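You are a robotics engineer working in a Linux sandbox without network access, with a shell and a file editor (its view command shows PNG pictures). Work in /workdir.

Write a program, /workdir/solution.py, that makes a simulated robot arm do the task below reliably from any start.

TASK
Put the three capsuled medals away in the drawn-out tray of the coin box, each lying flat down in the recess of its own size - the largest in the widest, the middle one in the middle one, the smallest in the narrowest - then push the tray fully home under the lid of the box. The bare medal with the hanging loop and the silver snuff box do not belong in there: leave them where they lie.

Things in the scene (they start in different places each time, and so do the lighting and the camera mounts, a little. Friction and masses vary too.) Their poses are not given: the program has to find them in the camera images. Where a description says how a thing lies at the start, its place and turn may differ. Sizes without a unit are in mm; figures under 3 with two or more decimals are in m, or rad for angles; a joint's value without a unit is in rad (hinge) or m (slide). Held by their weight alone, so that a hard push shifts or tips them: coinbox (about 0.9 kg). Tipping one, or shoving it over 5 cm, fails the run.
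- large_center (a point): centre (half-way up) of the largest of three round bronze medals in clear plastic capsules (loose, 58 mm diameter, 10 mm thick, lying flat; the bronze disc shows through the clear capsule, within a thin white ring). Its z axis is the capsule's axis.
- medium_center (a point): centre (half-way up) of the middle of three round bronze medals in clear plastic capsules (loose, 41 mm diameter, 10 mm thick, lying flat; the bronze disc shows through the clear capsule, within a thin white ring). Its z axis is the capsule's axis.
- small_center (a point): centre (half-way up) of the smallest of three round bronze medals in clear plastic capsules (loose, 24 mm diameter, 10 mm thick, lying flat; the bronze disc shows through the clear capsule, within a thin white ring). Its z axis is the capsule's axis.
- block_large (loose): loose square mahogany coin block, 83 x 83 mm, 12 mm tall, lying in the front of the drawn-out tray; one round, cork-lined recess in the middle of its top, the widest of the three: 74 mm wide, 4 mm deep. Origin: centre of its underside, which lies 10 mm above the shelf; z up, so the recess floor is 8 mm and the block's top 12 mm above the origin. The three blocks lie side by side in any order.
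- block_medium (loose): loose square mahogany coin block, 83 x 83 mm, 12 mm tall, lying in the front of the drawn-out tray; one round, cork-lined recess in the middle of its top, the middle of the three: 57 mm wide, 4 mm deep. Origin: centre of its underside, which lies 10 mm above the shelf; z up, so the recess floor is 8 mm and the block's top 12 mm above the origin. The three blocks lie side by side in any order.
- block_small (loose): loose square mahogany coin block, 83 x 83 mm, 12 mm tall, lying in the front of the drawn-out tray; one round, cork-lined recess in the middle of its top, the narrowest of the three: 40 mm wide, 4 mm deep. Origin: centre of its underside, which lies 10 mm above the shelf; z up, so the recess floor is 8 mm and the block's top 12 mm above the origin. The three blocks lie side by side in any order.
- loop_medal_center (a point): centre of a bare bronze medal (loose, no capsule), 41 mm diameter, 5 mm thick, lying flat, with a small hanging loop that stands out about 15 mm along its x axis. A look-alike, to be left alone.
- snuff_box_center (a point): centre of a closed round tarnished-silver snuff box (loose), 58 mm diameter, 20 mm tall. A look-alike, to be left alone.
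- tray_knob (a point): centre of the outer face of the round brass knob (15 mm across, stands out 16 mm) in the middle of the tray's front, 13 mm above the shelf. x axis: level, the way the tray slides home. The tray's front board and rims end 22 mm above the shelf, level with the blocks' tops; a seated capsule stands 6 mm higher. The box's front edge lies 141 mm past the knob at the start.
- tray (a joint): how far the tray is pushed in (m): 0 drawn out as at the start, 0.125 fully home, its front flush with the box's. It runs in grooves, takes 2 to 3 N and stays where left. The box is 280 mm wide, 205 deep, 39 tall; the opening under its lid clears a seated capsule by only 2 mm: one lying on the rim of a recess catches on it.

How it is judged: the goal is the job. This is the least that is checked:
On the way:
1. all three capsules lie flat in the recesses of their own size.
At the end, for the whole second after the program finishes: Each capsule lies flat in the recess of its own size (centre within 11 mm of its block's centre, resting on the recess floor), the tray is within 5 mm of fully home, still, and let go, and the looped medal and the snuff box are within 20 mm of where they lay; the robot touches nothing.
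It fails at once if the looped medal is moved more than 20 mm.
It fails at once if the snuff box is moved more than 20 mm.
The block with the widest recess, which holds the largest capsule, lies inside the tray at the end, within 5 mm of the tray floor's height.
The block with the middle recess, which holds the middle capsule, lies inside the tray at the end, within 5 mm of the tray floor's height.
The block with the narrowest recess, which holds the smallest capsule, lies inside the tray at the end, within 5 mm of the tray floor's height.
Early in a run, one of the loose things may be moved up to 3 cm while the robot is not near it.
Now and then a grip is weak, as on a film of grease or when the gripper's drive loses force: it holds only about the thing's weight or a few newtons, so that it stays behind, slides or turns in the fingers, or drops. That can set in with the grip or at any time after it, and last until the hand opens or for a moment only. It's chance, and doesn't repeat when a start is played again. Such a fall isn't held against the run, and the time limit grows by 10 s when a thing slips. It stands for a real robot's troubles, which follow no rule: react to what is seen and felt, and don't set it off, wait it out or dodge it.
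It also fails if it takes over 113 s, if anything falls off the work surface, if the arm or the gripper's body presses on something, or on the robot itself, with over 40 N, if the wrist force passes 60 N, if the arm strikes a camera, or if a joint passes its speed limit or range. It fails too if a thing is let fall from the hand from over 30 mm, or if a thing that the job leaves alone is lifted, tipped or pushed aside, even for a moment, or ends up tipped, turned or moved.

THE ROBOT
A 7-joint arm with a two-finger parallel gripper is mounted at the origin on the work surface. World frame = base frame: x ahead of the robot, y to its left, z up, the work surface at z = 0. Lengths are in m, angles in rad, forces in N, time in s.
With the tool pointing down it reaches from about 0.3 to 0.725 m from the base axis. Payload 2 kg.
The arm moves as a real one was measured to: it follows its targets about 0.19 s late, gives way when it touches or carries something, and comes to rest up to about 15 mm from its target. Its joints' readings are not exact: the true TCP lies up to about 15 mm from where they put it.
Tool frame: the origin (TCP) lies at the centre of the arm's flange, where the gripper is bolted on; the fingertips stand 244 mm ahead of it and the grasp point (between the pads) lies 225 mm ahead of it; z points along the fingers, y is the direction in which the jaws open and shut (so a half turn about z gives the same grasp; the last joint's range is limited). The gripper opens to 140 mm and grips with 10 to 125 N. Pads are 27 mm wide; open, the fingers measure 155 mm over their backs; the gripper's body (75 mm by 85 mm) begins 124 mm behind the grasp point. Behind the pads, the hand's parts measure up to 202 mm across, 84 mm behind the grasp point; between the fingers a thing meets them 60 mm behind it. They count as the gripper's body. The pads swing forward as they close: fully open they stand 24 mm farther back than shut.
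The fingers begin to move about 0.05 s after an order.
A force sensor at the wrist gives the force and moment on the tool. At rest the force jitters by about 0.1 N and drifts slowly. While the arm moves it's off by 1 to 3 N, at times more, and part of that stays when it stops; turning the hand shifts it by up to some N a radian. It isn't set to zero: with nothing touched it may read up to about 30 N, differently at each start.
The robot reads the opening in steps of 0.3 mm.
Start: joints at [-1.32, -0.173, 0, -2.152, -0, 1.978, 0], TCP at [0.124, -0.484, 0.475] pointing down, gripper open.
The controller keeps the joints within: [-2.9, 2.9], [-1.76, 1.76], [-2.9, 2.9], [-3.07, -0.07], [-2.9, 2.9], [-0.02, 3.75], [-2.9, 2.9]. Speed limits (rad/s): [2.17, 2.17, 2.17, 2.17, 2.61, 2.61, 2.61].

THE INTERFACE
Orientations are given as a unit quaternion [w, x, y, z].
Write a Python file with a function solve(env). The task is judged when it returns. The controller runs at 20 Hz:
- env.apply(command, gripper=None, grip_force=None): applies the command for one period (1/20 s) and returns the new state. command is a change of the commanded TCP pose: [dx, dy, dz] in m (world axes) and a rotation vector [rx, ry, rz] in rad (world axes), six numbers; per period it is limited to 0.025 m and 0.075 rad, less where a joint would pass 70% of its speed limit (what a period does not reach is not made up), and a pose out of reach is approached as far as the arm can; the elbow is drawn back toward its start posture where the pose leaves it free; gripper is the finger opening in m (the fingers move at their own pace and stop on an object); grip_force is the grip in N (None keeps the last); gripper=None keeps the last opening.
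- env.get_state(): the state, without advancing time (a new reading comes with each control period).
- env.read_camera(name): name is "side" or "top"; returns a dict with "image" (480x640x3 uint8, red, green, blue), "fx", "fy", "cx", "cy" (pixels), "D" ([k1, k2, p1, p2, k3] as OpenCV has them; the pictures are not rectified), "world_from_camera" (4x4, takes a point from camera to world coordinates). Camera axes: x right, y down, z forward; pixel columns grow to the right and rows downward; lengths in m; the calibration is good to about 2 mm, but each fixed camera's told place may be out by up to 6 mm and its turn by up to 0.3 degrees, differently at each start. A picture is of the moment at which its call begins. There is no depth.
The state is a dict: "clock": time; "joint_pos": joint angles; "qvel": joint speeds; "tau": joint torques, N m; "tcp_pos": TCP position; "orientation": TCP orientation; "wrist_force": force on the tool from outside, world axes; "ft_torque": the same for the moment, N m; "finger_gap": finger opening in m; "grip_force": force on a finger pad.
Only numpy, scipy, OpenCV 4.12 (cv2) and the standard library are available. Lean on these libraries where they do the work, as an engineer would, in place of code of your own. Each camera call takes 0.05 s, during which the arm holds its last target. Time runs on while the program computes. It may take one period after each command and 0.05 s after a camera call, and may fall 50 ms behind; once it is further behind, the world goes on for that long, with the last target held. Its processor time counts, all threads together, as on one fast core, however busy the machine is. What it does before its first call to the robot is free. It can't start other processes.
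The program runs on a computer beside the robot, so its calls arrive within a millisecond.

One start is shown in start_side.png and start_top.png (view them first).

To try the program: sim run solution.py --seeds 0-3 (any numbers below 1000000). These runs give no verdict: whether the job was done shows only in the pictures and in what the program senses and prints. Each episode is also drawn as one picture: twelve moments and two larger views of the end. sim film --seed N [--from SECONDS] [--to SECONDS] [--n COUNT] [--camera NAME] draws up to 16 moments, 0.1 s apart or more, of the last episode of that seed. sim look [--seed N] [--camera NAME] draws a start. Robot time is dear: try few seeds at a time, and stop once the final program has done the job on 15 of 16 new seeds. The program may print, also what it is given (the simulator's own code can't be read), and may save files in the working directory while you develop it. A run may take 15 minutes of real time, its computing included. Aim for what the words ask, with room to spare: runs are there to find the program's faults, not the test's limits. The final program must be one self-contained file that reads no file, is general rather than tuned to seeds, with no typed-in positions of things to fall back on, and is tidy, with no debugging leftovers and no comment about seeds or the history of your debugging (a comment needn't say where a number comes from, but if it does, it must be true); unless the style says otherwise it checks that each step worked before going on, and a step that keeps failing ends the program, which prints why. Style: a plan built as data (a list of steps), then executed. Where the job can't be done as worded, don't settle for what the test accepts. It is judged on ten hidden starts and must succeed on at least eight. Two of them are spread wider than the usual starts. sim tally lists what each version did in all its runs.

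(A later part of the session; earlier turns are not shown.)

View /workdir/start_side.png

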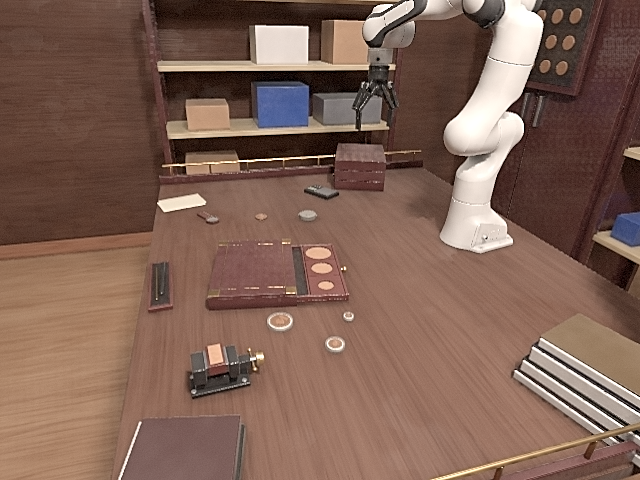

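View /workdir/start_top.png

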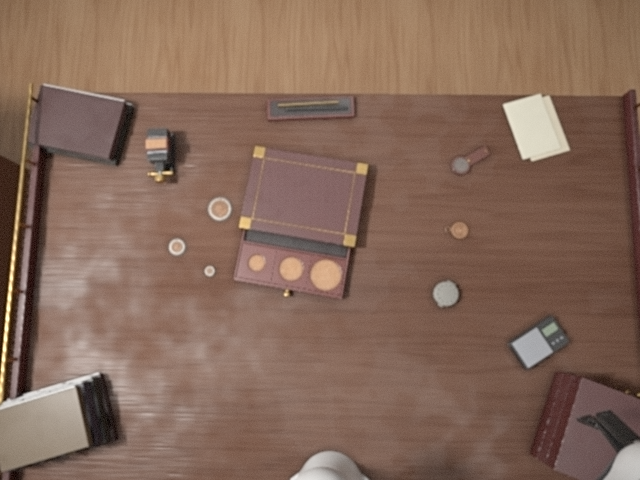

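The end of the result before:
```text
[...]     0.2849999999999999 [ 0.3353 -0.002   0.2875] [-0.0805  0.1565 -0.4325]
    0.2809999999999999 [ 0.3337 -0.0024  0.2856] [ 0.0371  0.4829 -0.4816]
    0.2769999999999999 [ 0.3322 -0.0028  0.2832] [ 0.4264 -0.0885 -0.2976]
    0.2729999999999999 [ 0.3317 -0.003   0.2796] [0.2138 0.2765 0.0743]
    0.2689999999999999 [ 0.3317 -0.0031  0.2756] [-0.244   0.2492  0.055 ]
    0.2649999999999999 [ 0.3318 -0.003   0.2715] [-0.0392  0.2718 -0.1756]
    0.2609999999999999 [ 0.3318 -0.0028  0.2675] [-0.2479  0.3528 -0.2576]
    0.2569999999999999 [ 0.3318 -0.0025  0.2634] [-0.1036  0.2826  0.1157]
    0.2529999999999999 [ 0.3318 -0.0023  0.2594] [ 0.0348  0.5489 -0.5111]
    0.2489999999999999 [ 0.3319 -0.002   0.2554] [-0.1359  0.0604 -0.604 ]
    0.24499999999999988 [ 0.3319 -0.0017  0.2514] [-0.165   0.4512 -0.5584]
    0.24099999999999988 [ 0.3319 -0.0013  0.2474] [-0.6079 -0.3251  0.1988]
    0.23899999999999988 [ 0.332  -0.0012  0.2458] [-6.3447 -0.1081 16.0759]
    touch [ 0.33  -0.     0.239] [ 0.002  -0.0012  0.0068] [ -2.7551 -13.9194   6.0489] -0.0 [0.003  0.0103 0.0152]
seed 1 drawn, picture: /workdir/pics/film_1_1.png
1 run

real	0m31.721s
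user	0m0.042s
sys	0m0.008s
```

```bash
cd /workdir; python3 -c "
import cv2,numpy as np,pickle
log,sh=pickle.load(open('d/ex1.pkl','rb'))
S=[s for s in sh if s['tag'] in ('b','c','d','e','f','g','h','touch')]
for k in (0,1):
  cv2.imwrite(f'm{k}.png',np.vstack([np.hstack([s['top']['image'],s['side']['image']]) for s in S[4*k:4*k+4]])[...,::-1])
"
```

View /workdir/m0.png

View /workdir/m1.png

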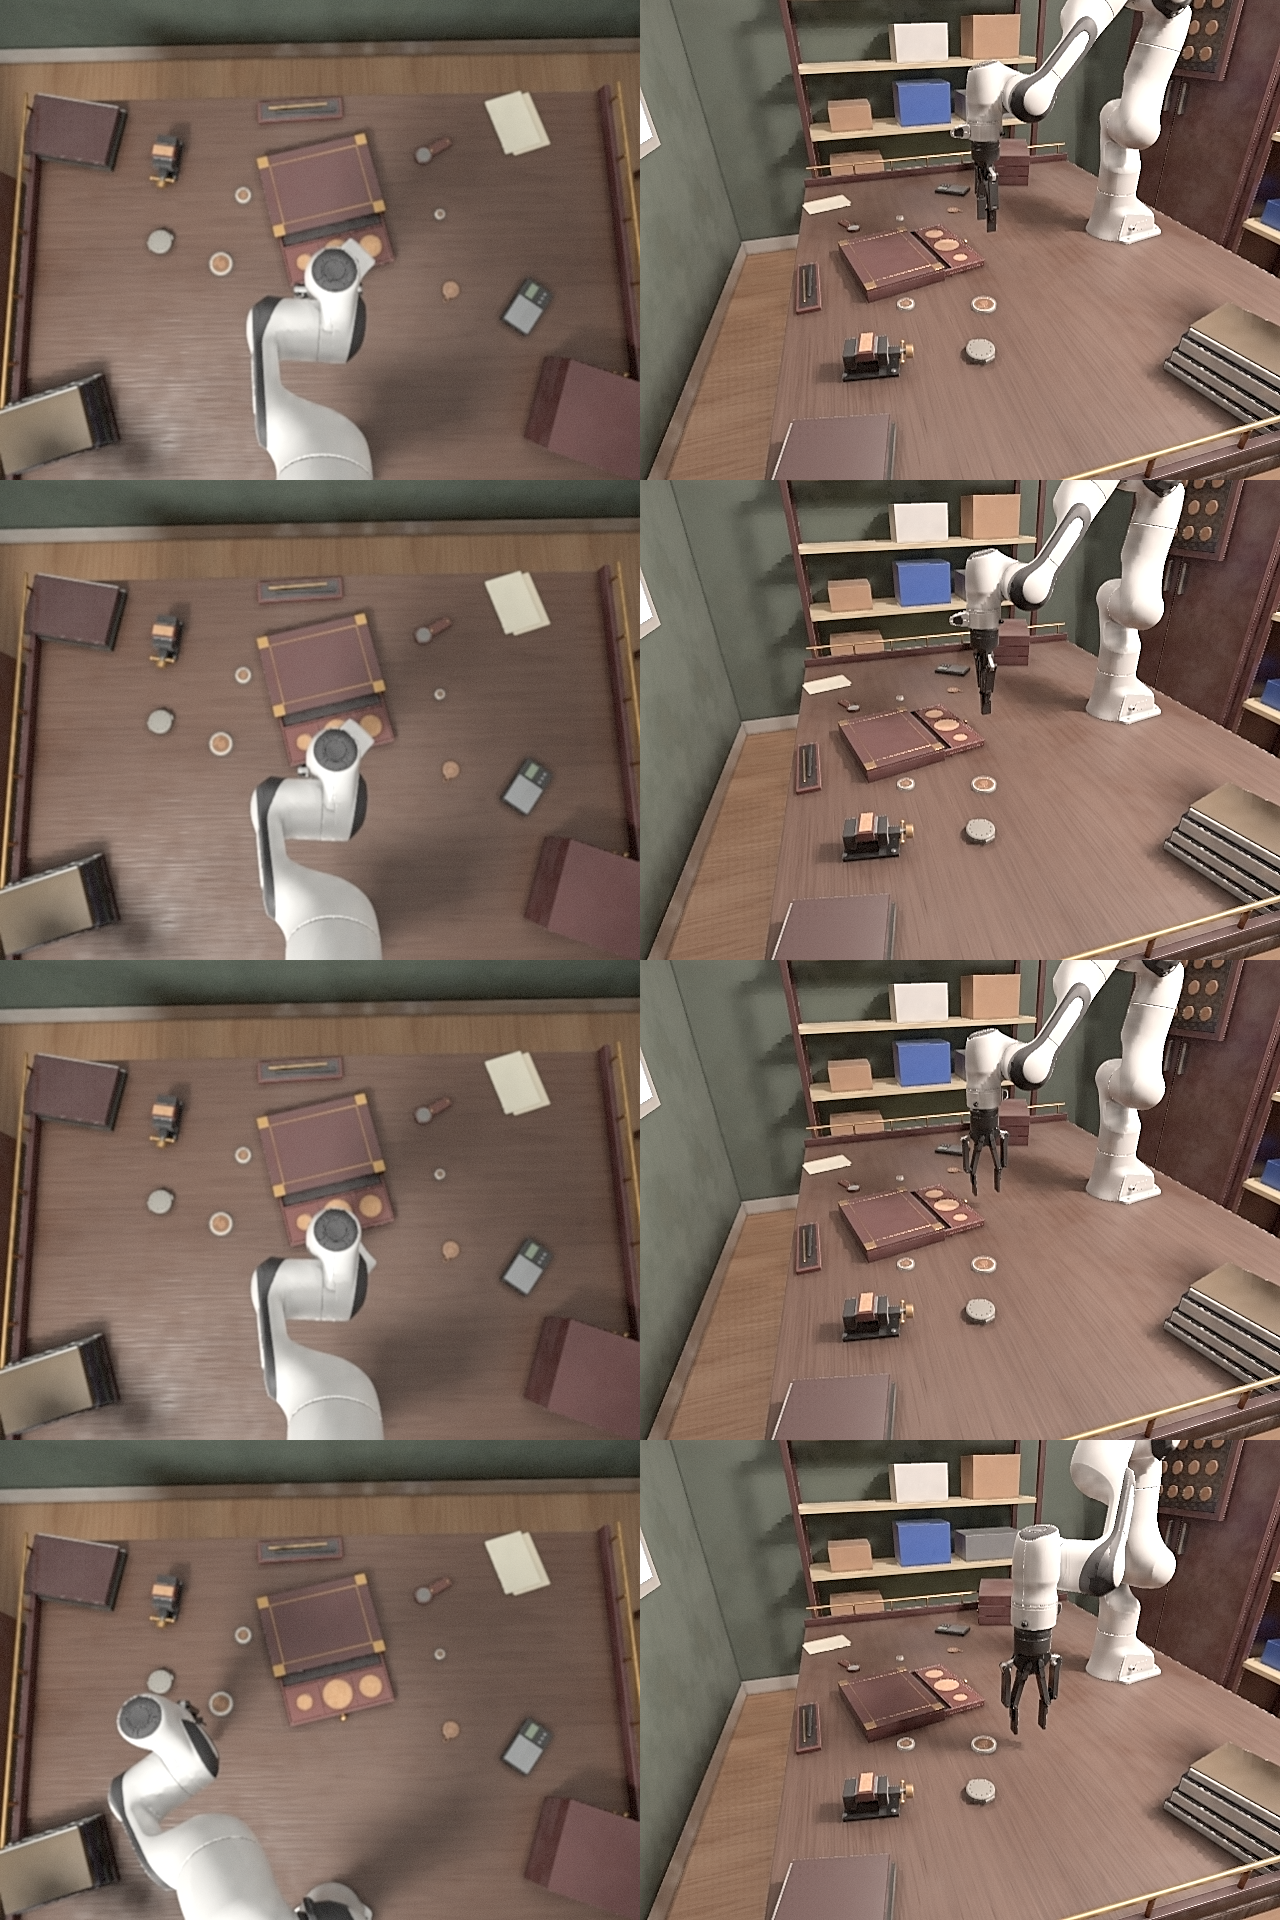

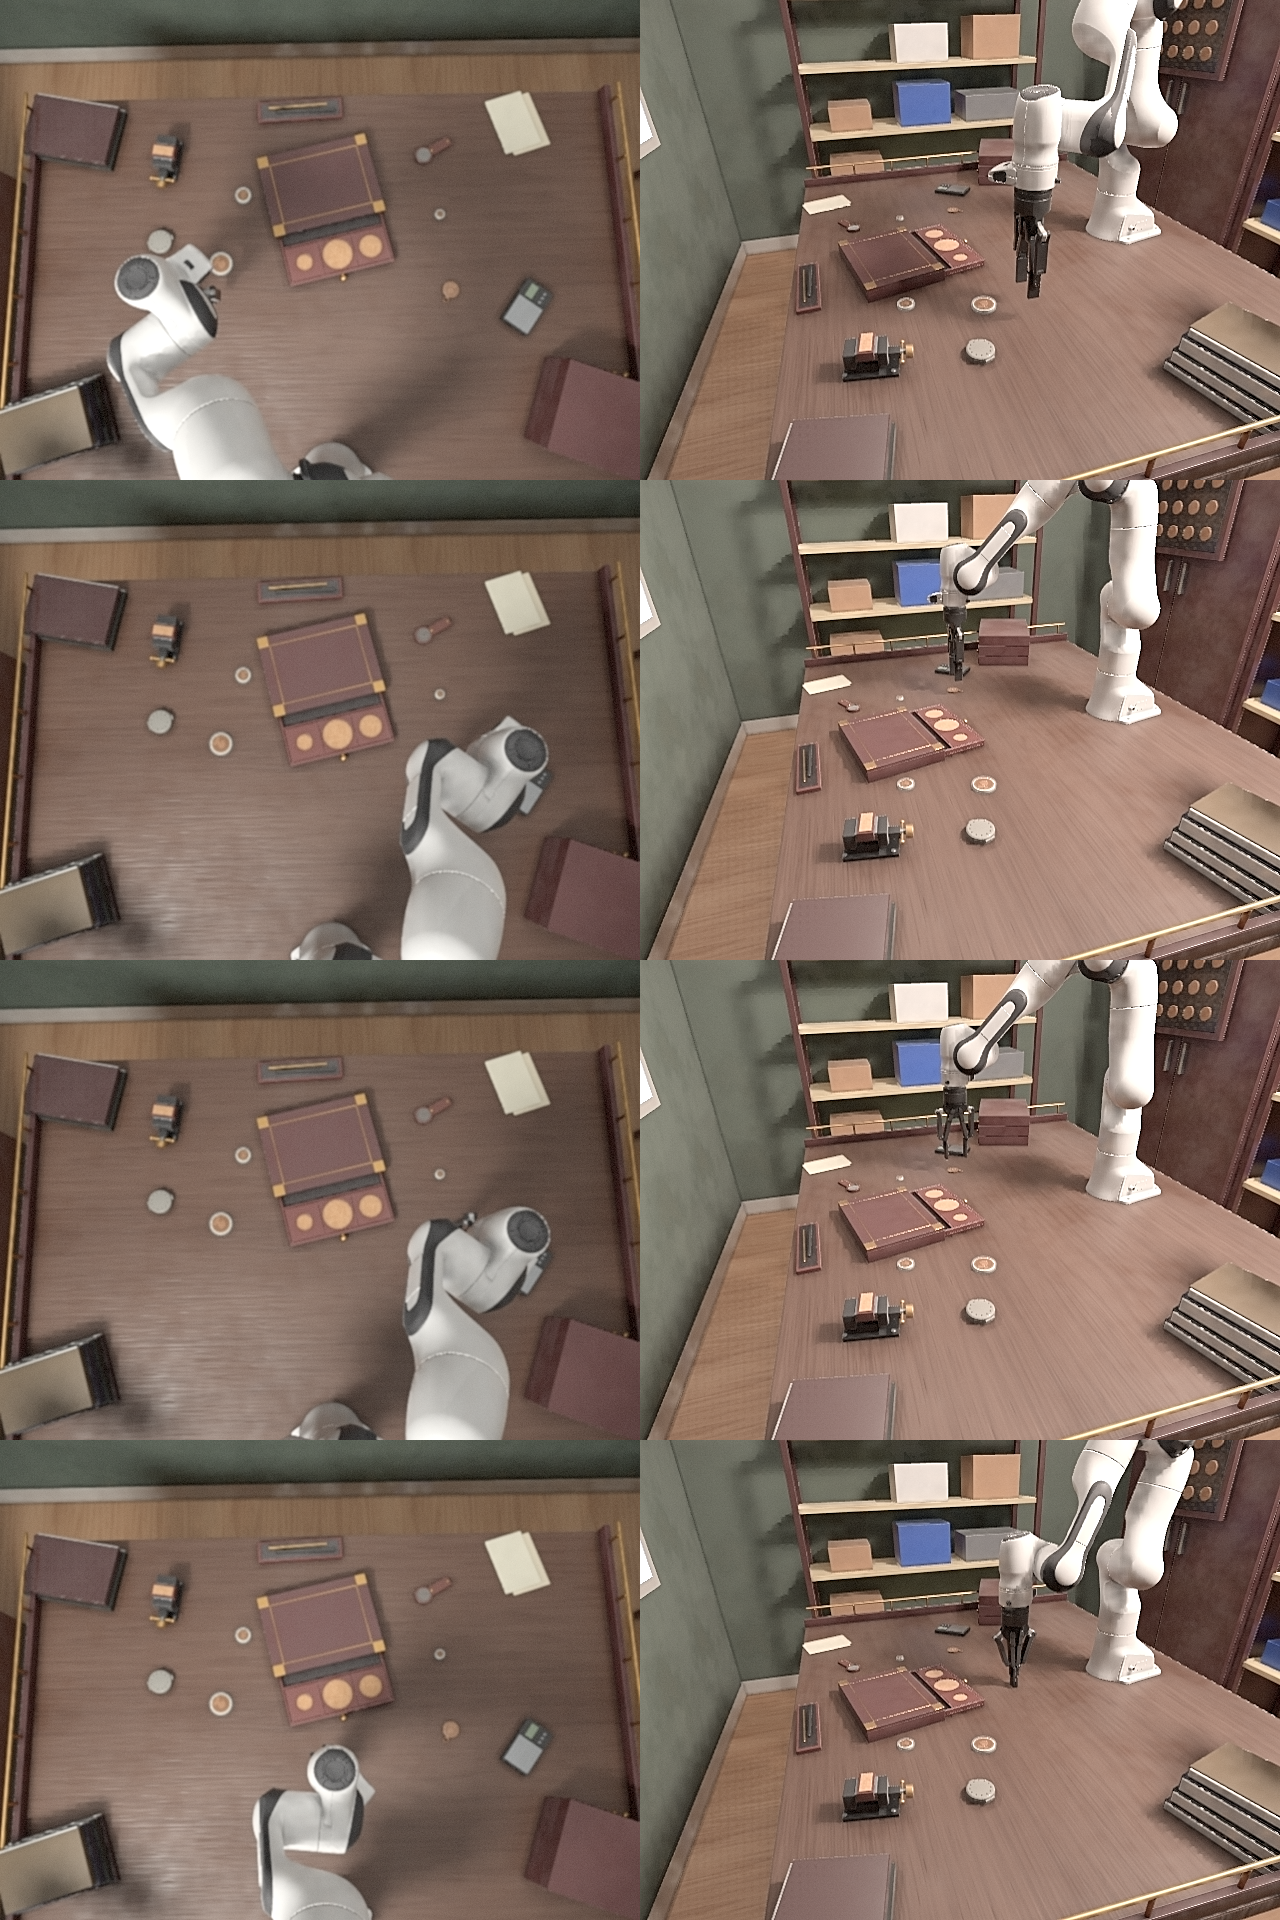

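```bash
cd /workdir; for s in $(seq 7 40); do sim look --seed $s --camera top >/dev/null; done; python3 -c "
import cv2,numpy as np,pickle
log,sh=pickle.load(open('d/ex1.pkl','rb'))
a=sh[0]['top']['image'].astype(float);b=sh[1]['top']['image'].astype(float)
print((a-b).std())
cv2.imwrite('m0.png',cv2.resize(((a+b)/2)[120:310,140:470,::-1],None,fx=5,fy=5,interpolation=cv2.INTER_CUBIC))
I=[cv2.imread(f'pics/look_{s}.png')[70:390,70:570] for s in range(7,31)]
cv2.imwrite('m1.png',np.vstack([np.hstack(I[i:i+4]) for i in range(0,24,4)]))
"
```

View /workdir/m0.png

View /workdir/m1.png

```text
3.9197165483429117
[ WARN:0@0.063] global loadsave.cpp:1063 imwrite_ Unsupported depth image for selected encoder is fallbacked to CV_8U.
```

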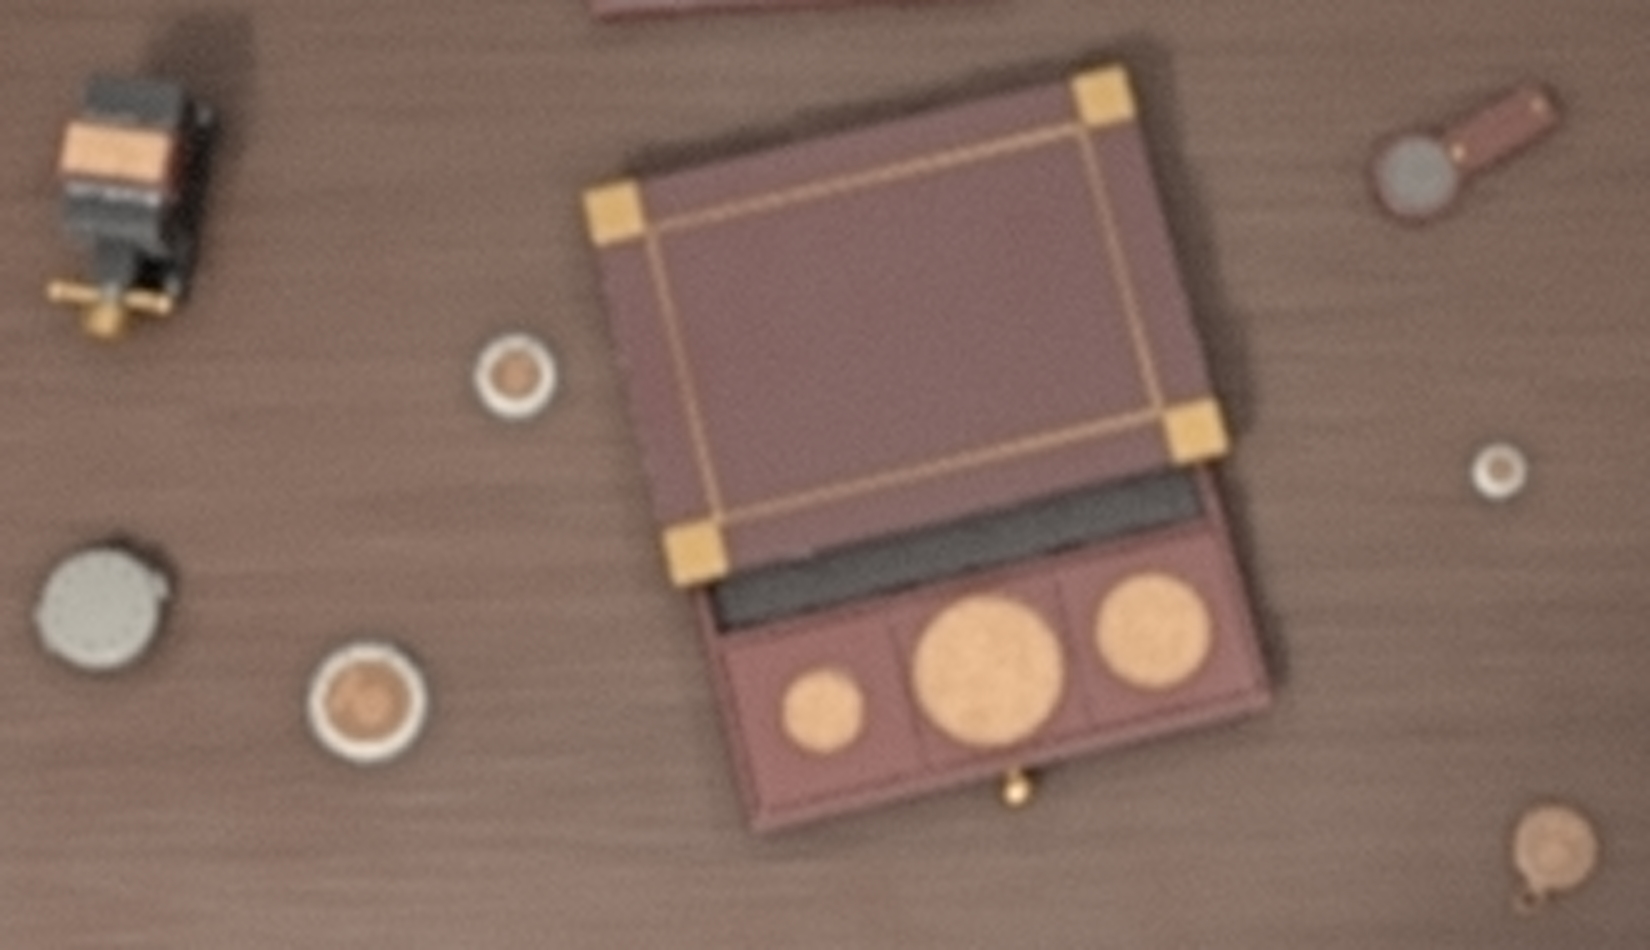

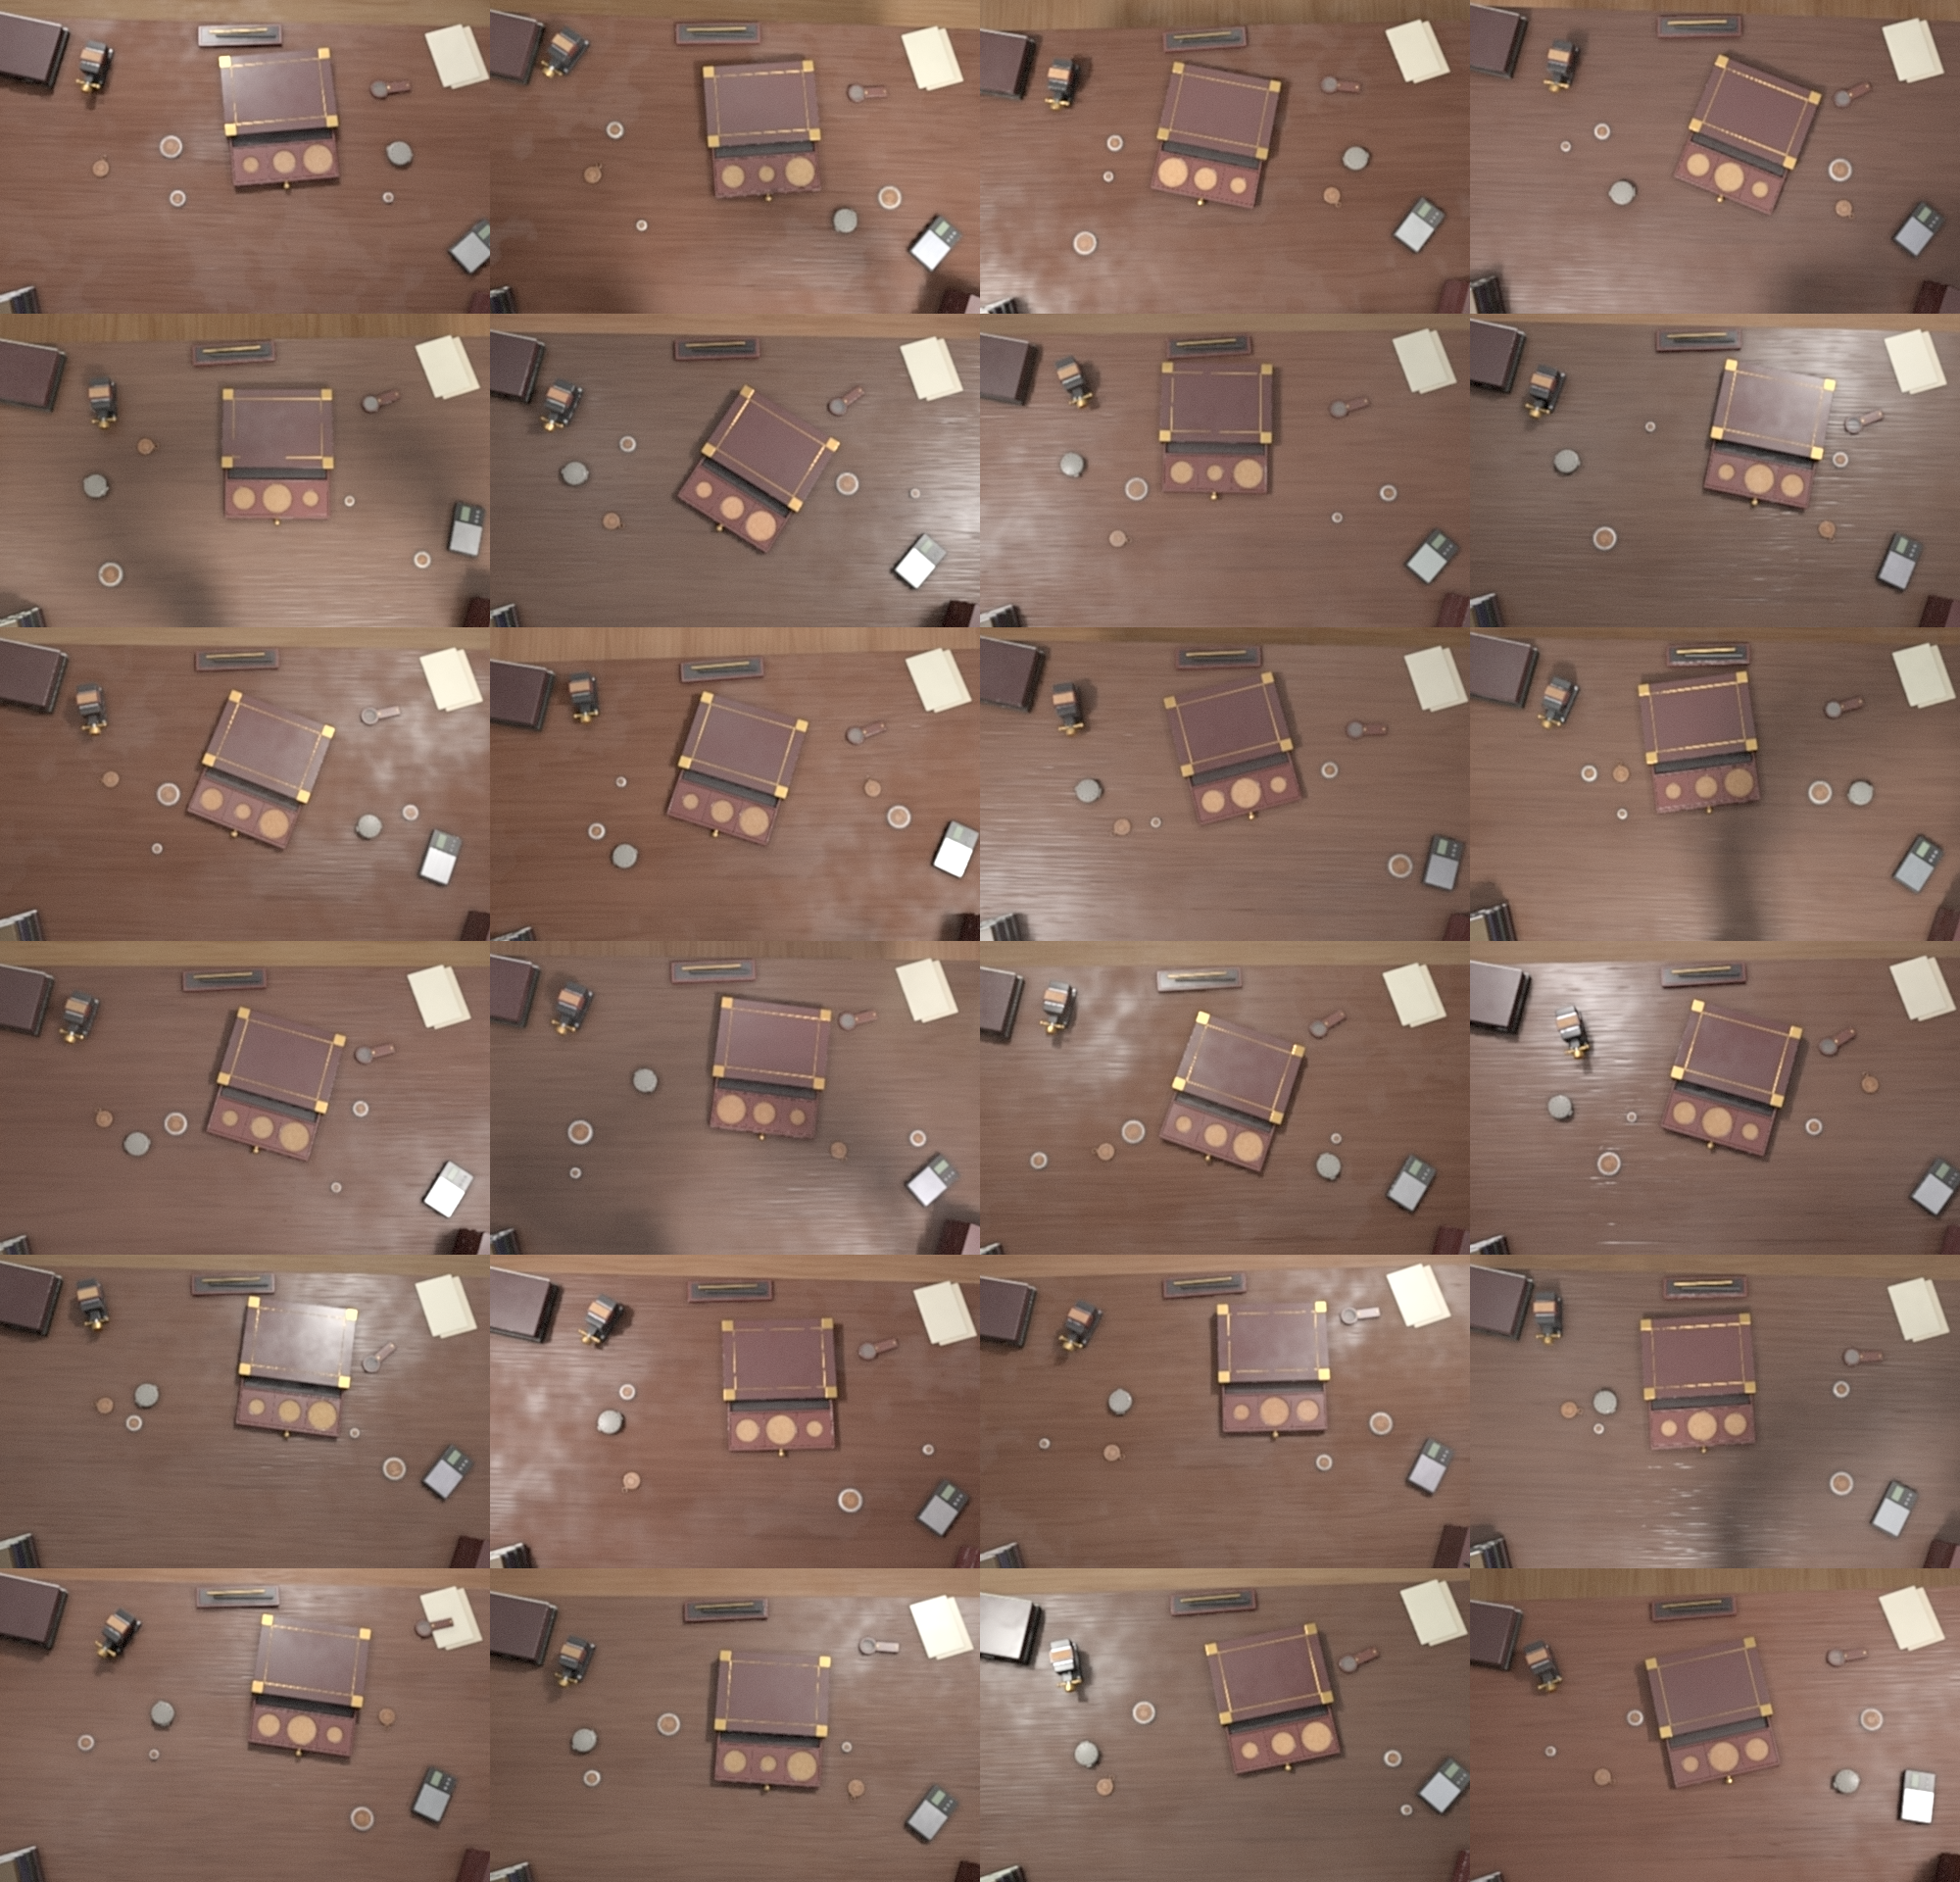

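```bash
cd /workdir; cat > t1.py <<'E'
import cv2,numpy as np,pickle
from scipy.spatial.transform import Rotation as R
np.set_printoptions(precision=1,suppress=True,linewidth=200)
log,sh=pickle.load(open('d/ex1.pkl','rb'))
c=sh[0]['top'];im=(c['image'].astype('f4')+sh[1]['top']['image'])/2
T=c['world_from_camera']
def back(u,v,z):
    d=T[:3,:3]@[(u-c['cx'])/c['fx'],(v-c['cy'])/c['fy'],1];return (T[:3,3]+d*(z-T[2,3])/d[2])[:2]
def samp(P,z):
    q=(np.dstack([P,np.full(P.shape[:2],z)])-T[:3,3])@T[:3,:3]
    return cv2.remap(im,(q[...,0]/q[...,2]*c['fx']+c['cx']).astype('f4'),(q[...,1]/q[...,2]*c['fy']+c['cy']).astype('f4'),cv2.INTER_CUBIC)
f=lambda u,v,z:back((u+.5)/5-.5+140,(v+.5)/5-.5+120,z)
C=np.array([f(613,213,.039),f(1104,96,.039),f(1196,431,.039),f(694,554,.039)])
print(C*1e3,np.linalg.norm(C-np.roll(C,1,0),axis=1)*1e3)
o=C.mean(0);ex=C[0]+C[1]-C[2]-C[3];ex/=np.linalg.norm(ex);ey=np.array([-ex[1],ex[0]])
for p in (f(822,710,.02),f(988,670,.02),f(1153,630,.02),f(1016,790,.013),f(758,828,.022),f(1272,700,.022)):print(p*1e3,np.array([(p-o)@ex,(p-o)@ey])*1e3)
a=np.linspace(0,2*np.pi,48)[:,None];r=np.arange(0,44,1.5)[None]/1e3
print(r*1e3)
for p,z in ((f(368,702,.005),.005),(f(515,376,.005),.005),(f(1499,471,.005),.005),(f(988,670,.02),.02),(f(822,710,.02),.02)):
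    print(p);print(samp(p+np.dstack([r*np.cos(a),r*np.sin(a)]),z).mean(0).T.round())
for i in range(0,len(log),3):
    P,s=log[i];Rm=R.from_quat(np.roll(s['orientation'],-1)).as_matrix()
    if i<260:print(i,P*1e3,(s['tcp_pos']-log[max(i-4,0)][0])*1e3,Rm[:2,2]*244,s['wrist_force'],round(s['finger_gap']*1e3,1))
E
python3 t1.py
```

```text
[[ 747.7  163.8]
 [ 803.8  -83.5]
 [ 629.7 -123.1]
 [ 573.   124.6]] [179.  253.6 178.6 254.1]
[497.4  63.8] [-176.9   84.4]
[515.7 -18.4] [-177.2    0.2]
[ 534.  -100.4] [-177.4  -83.8]
[456.7 -30.9] [-237.5    1. ]
[439.7  95.8] [-226.2  128.3]
[ 497.6 -157.3] [-225.4 -131.3]
[[ 0.   1.5  3.   4.5  6.   7.5  9.  10.5 12.  13.5 15.  16.5 18.  19.5 21.  22.5 24.  25.5 27.  28.5 30.  31.5 33.  34.5 36.  37.5 39.  40.5 42.  43.5]]
[0.5 0.3]
[[198. 198. 197. 197. 195. 192. 188. 183. 179. 176. 173. 171. 172. 179. 193. 208. 217. 212. 195. 170. 144. 126. 119. 119. 123. 127. 129. 130. 131. 133.]
 [154. 154. 154. 154. 153. 150. 146. 142. 139. 137. 136. 136. 140. 151. 169. 188. 200. 198. 182. 156. 130. 110. 101. 100. 102. 104. 105. 106. 107. 108.]
 [122. 122. 122. 122. 121. 119. 116. 112. 109. 108. 108. 110. 116. 128. 149. 170. 184. 184. 170. 145. 119. 100.  90.  89.  91.  93.  93.  94.  95.  96.]]
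[0.7 0.2]
[[187. 187. 186. 181. 175. 169. 165. 168. 179. 195. 208. 210. 199. 179. 155. 134. 124. 121. 123. 126. 129. 130. 131. 132. 133. 134. 133. 133. 133. 133.]
 [148. 148. 148. 145. 140. 137. 136. 141. 156. 176. 191. 196. 186. 165. 141. 119. 106. 102. 103. 104. 106. 106. 107. 108. 109. 109. 109. 108. 108. 108.]
 [120. 120. 120. 118. 114. 112. 112. 120. 136. 158. 176. 182. 174. 154. 129. 108.  95.  91.  91.  93.  94.  94.  95.  96.  96.  97.  96.  96.  96.  96.]]
[ 0.6 -0.3]
[[159. 159. 159. 166. 178. 190. 196. 190. 171. 147. 127. 117. 116. 118. 121. 123. 124. 125. 126. 127. 127. 128. 128. 128. 128. 128. 128. 128. 128. 128.]
 [134. 135. 136. 144. 158. 173. 180. 175. 156. 132. 110.  99.  96.  97.  99. 100. 101. 102. 103. 103. 103. 104. 104. 104. 104. 104. 104. 104. 104. 104.]
 [114. 115. 117. 126. 142. 157. 166. 162. 144. 120.  99.  88.  85.  86.  88.  89.  89.  90.  91.  91.  91.  92.  92.  92.  93.  92.  92.  92.  92.  92.]]
[ 0.5 -0. ]
[[229. 230. 230. 230. 230. 230. 229. 229. 230. 230. 229. 229. 228. 227. 227. 227. 227. 227. 227. 226. 225. 223. 217. 206. 189. 169. 154. 144. 142. 142.]
 [184. 184. 184. 184. 184. 184. 183. 184. 184. 184. 184. 183. 182. 182. 181. 181. 181. 182. 182. 182. 182. 179. 174. 163. 147. 127. 112. 103. 100. 101.]
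 [141. 141. 141. 141. 141. 141. 141. 141. 141. 141. 141. 141. 140. 139. 139. 139. 140. 141. 141. 142. 144. 144. 141. 134. 121. 106.  95.  89.  90.  92.]]
[0.5 0.1]
[[229. 228. 228. 227. 227. 228. 228. 228. 227. 225. 221. 214. 201. 183. 166. 155. 151. 151. 152. 153. 154. 155. 155. 155. 155. 154. 153. 150. 147. 144.]
 [183. 182. 182. 182. 182. 182. 183. 183. 183. 181. 177. 170. 157. 139. 122. 111. 107. 107. 108. 109. 110. 110. 110. 111. 111. 110. 110. 107. 104. 102.]
 [140. 140. 139. 139. 140. 140. 141. 142. 143. 144. 142. 139. 130. 116. 103.  96.  95.  97. 100. 102. 104. 105. 105. 105. 105. 105. 104. 102.  99.  97.]]
0 [ 124.8 -483.9  475.7] [-0.6 -0.5  0.2] [ 0.1 -0.4] [  2.  -13.3  -6.3] 140.0
3 [ 134.  -476.4  472.6] [-0.1 -0.4  0.2] [ 0.1 -0.5] [  1.8 -13.5  -5.8] 140.0
6 [ 153.2 -460.7  466.1] [ 1.3 -2.   0.2] [-0.5  0.3] [  1.6 -12.8  -4.8] 140.0
9 [ 180.7 -438.3  456.9] [ 2.8 -5.6 -1.1] [-2.4  3. ] [  1.7 -14.   -7.5] 140.0
12 [ 213.6 -411.3  445.8] [ 6.4 -7.2 -2.1] [-3.8  4. ] [  0.9 -14.4  -6.7] 140.0
15 [ 248.9 -382.5  434. ] [10.  -6.4 -2.3] [-4.2  3.9] [  2.3 -14.   -4.4] 140.0
18 [ 283.  -354.7  422.5] [11.7 -4.3 -2. ] [-4.5  3.4] [  0.7 -14.   -8.3] 140.0
21 [ 312.6 -330.5  412.6] [11.3 -2.  -1.7] [-4.7  2.6] [  2.2 -12.5  -3.9] 140.0
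24 [ 334.9 -312.3  405.1] [ 8.7  0.1 -0.6] [-4.7  1.4] [  5.1 -11.2  -7.2] 140.0
27 [ 347.5 -302.   400.8] [4.7 2.  2. ] [-4.6 -0.1] [  2.4 -10.1  -7.8] 140.0
30 [ 350. -300.  400.] [1.4 1.9 3.7] [-4.4 -0.7] [  2.9 -11.6  -6.6] 140.0
33 [ 350. -300.  400.] [0.5 1.2 3.4] [-4.3 -0.4] [  3.3 -12.3  -5.8] 140.0
36 [ 350. -300.  400.] [0.2 0.6 2.8] [-4.   0.1] [  2.7 -12.4  -5.7] 140.0
39 [ 350. -300.  400.] [-0.6 -0.4  2.9] [-3.5  0.6] [  2.7 -12.8  -6.4] 140.0
42 [ 350.2 -299.3  399.8] [-0.6 -0.3  3.2] [-2.7  1.3] [  2.5 -12.5  -6.1] 140.0
45 [ 352.5 -289.3  397.1] [-0.1  0.4  3.1] [-2.5  1.6] [  2.2 -12.7  -6.4] 105.2
48 [ 357.5 -267.9  391.4] [1.9 0.3 2.3] [-2.8  2. ] [  2.2 -13.8  -4.6] 79.9
51 [ 364.7 -237.   383.2] [ 5.8 -1.3 -0.6] [-4.   2.5] [  1.8 -12.8  -5.9] 79.9
54 [ 373.6 -199.1  373.1] [ 9.1 -2.3 -3.3] [-5.7  2.4] [  2.4 -15.1  -7.4] 79.9
57 [ 383.3 -157.1  361.9] [11.5 -0.8 -4.1] [-6.4  2. ] [  5.  -12.6  -8.2] 79.9
60 [ 393.3 -114.6  350.6] [12.1  2.  -3.6] [-6.4  1.1] [  1.2 -13.4  -7.1] 79.9
63 [402.5 -75.  340. ] [11.   4.  -2.8] [-5.9 -0.1] [  2.  -11.1  -6.9] 79.9
66 [410.3 -41.4 331.1] [ 7.6  4.9 -0.7] [-4.9 -1.6] [  3.3 -10.6  -8.8] 79.9
69 [416.1 -16.7 324.4] [3.5 4.7 2.4] [-3.4 -3.3] [  4.4 -10.6  -6. ] 79.9
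72 [419.4  -2.7 320.7] [1.  3.4 3.9] [-2.4 -3.3] [  1.2 -10.5  -9. ] 79.9
75 [420.   0. 320.] [-0.9  1.5  3.1] [-2.3 -2.2] [ 2.6 -9.7 -6.7] 79.9
78 [420.   0. 320.] [-1.6  1.4  1.5] [-2.7 -1.4] [  2.9 -10.8  -6.7] 79.9
81 [420.   0. 320.] [-1.6  0.8  1. ] [-2.8 -0.4] [  2.5 -10.6  -5.9] 79.9
84 [420.   0. 320.] [-1.5 -0.4  1.4] [-2.6  0.5] [  3.  -10.8  -6.1] 79.9
87 [420.    0.  317.1] [-1.5 -0.3  1.8] [-2.4  1.5] [  2.8 -10.5  -5.9] 79.9
90 [420.  -0. 300.] [-0.9 -0.2  0.5] [-1.6  1.5] [  2.3 -11.4  -5.3] 45.2
93 [420.  -0. 300.] [ 0.1 -0.6  7.8] [-0.7  1.6] [  3.  -10.   -6.4] 7.6
96 [420.  -0. 300.] [ 0.6 -1.3  2.6] [-2.7  2.4] [  2.8 -10.1  -7.3] 0.0
99 [420.  -0. 300.] [ 0.7 -1.6  0.7] [-3.2  2.7] [  2.8 -10.8  -6.1] 0.0
102 [420.  -0. 300.] [ 0.8 -1.4  1. ] [-3.1  2.8] [  3.  -10.7  -5.7] 0.0
105 [420.  -0. 300.] [ 0.8 -1.4  1.1] [-3.   2.8] [  2.7 -10.7  -6. ] 0.0
108 [420.  -0. 300.] [ 0.8 -1.5  1.3] [-3.   2.9] [  2.7 -10.6  -5.9] 0.0
111 [420.  -0. 300.] [ 0.8 -1.6  1.5] [-2.9  2.9] [  2.1 -10.9  -5.7] 0.0
114 [420.  -0. 300.] [ 0.8 -1.7  1.6] [-2.8  2.9] [  2.6 -10.6  -5.8] 0.0
117 [420.  -0. 300.] [ 0.8 -1.6  1.8] [-2.8  3. ] [  2.4 -10.6  -5.8] 9.8
120 [420.  -0. 300.] [ 0.8 -1.6  1.8] [-2.7  3. ] [  2.7 -10.2  -5.7] 47.4
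123 [420.  -0. 300.] [ 0.8 -1.7  1.9] [-2.7  3. ] [  2.2 -11.5  -5.6] 60.0
126 [420.  -0. 300.] [ 0.8 -1.6  1.9] [-2.7  3. ] [  2.9 -10.2  -6.5] 60.0
129 [420.  -0. 300.] [ 0.8 -1.6  1.9] [-2.7  3. ] [  3.1 -11.1  -6. ] 60.0
132 [420.  -0. 300.] [ 0.8 -1.5  1.9] [-2.7  3. ] [ 2.6 -9.9 -5.8] 60.0
135 [420.  -0. 300.] [ 0.8 -1.5  1.9] [-2.7  3. ] [  2.8 -12.5  -6.7] 60.0
138 [420.  -0. 300.] [ 0.8 -1.5  1.9] [-2.7  3. ] [  3.3 -11.4  -5.2] 60.0
141 [420.  -0. 300.] [ 0.8 -1.5  1.9] [-2.7  3. ] [  3.  -11.8  -6.4] 60.0
144 [420.  -0. 300.] [ 0.8 -1.5  1.9] [-2.7  3. ] [  2.6 -13.6  -4.8] 60.0
147 [420.  -0. 300.] [ 0.8 -1.5  1.9] [-2.7  3. ] [  2.5 -12.6  -5.8] 60.0
150 [420.  -0. 300.] [ 0.8 -1.5  1.9] [-2.7  3. ] [  1.7 -11.7  -6.8] 60.0
153 [420.  -0. 300.] [ 0.8 -1.1  1.9] [-2.7  3. ] [  2.7 -11.6  -6.8] 60.0
156 [420.  -0. 300.] [ 0.8 -0.8  1.9] [-2.7  2.9] [  1.7 -13.1  -6.1] 60.0
159 [420.  -0. 300.] [ 0.8 -0.8  1.9] [-2.7  2.9] [  2.4 -13.2  -6.2] 60.0
162 [420.  -0. 300.] [ 0.8 -0.8  1.9] [-2.7  2.9] [  1.6 -13.1  -6.2] 60.0
165 [420.  -0. 300.] [ 0.8 -0.8  1.9] [-2.7  2.9] [  2.  -13.4  -6.3] 60.0
168 [420.   0. 300.] [ 0.8 -0.8  1.9] [-2.7  2.9] [  1.5 -13.4  -6.4] 60.0
171 [420.   0. 300.] [ 0.8 -0.8  1.9] [-2.7  2.9] [  1.7 -13.5  -6.2] 60.0
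174 [420.   0. 300.] [ 0.8 -1.2  1.9] [-2.7  3. ] [  2.2 -13.3  -6. ] 60.0
177 [420.   0. 300.] [ 0.8 -1.7  2. ] [-2.6  3.1] [  1.7 -13.4  -6.2] 60.0
180 [420.    0.8 300. ] [ 0.8 -1.7  2.1] [-2.6  3.2] [  1.9 -13.5  -6.1] 60.0
183 [420.  13. 300.] [ 0.8 -0.8  2. ] [-2.7  3.2] [  1.5 -14.3  -5.2] 60.0
186 [420.   38.5 300. ] [ 0.8 -0.8  1.9] [-2.8  3.2] [  1.7 -14.7  -6.7] 60.0
189 [420.  75. 300.] [-0.1 -1.4  1.4] [-3.2  2.4] [  3.7 -14.6  -6.1] 60.0
192 [420.  118.8 300. ] [-2.2  0.2  1. ] [-3.   0.9] [  2.4 -14.1  -4.8] 60.0
195 [420.  165.7 300. ] [-4.   1.8  2. ] [-1.9  0. ] [  2.6 -13.9  -6.7] 60.0
198 [420. 211. 300.] [-5.6  2.   3.5] [-0.4  0.8] [  1.7 -15.2  -7.2] 60.0
201 [420.  250.4 300. ] [-6.8  0.9  4.5] [1.2 1.6] [  1.3 -13.7  -4.8] 60.0
204 [420.  279.9 300. ] [-7.2 -0.7  4.4] [2.7 2.7] [  0.2 -11.   -4.6] 60.0
207 [420.  296.7 300. ] [-6.5 -2.4  3.3] [3.6 4.2] [  1.8 -14.   -5.5] 60.0
210 [420. 300. 300.] [-5.5 -3.2  1.5] [2.9 5.1] [  2.2 -12.6  -6.7] 60.0
213 [420. 300. 300.] [-3.8 -2.8 -0.3] [1.9 5.5] [  1.4 -12.7  -6.3] 60.0
216 [420. 300. 300.] [-1.8 -3.3 -1.2] [1.6 5.3] [  2.1 -13.9  -6.3] 60.0
219 [420. 300. 300.] [-0.9 -4.3 -1.3] [1.7 5. ] [  1.8 -13.4  -6.1] 60.0
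222 [420. 300. 300.] [-1.  -3.9 -1.5] [1.9 4.5] [  1.8 -13.7  -5.9] 60.0
225 [420. 300. 300.] [-1.1 -3.7 -1.5] [2.  4.4] [  2.2 -14.1  -6.5] 60.0
228 [420. 300. 300.] [-1.4 -3.2 -1.6] [2.1 4.2] [  1.9 -13.6  -6.5] 60.0
231 [420. 300. 300.] [-1.8 -2.6 -1.7] [2.2 4. ] [  2.1 -13.3  -5.5] 60.0
234 [420. 300. 300.] [-1.8 -2.6 -1.7] [2.4 3.8] [  2.1 -13.3  -5.4] 60.0
237 [420. 300. 300.] [-1.6 -2.7 -1.7] [2.5 3.7] [  2.  -12.6  -5.4] 60.0
240 [420. 300. 300.] [-1.5 -2.8 -1.7] [2.5 3.5] [  1.4 -14.   -5.1] 60.0
243 [420. 300. 300.] [-1.4 -2.8 -1.7] [2.6 3.5] [  4.2 -12.5  -5.9] 60.0
246 [420. 300. 300.] [-1.4 -2.8 -1.7] [2.7 3.4] [  2.1 -12.3  -5.5] 60.0
249 [420. 300. 300.] [-1.3 -2.8 -1.7] [2.8 3.3] [  2.5 -12.3  -5.1] 60.0
252 [420. 300. 300.] [-1.3 -2.8 -1.7] [2.8 3.3] [  3.7 -12.4  -6.4] 60.0
255 [420. 300. 300.] [-1.2 -2.8 -1.6] [2.9 3.2] [  2.3 -11.7  -5.9] 60.0
258 [420. 300. 300.] [-1.1 -2.7 -1.6] [2.9 3.2] [  3.8 -11.7  -6.6] 60.0
```

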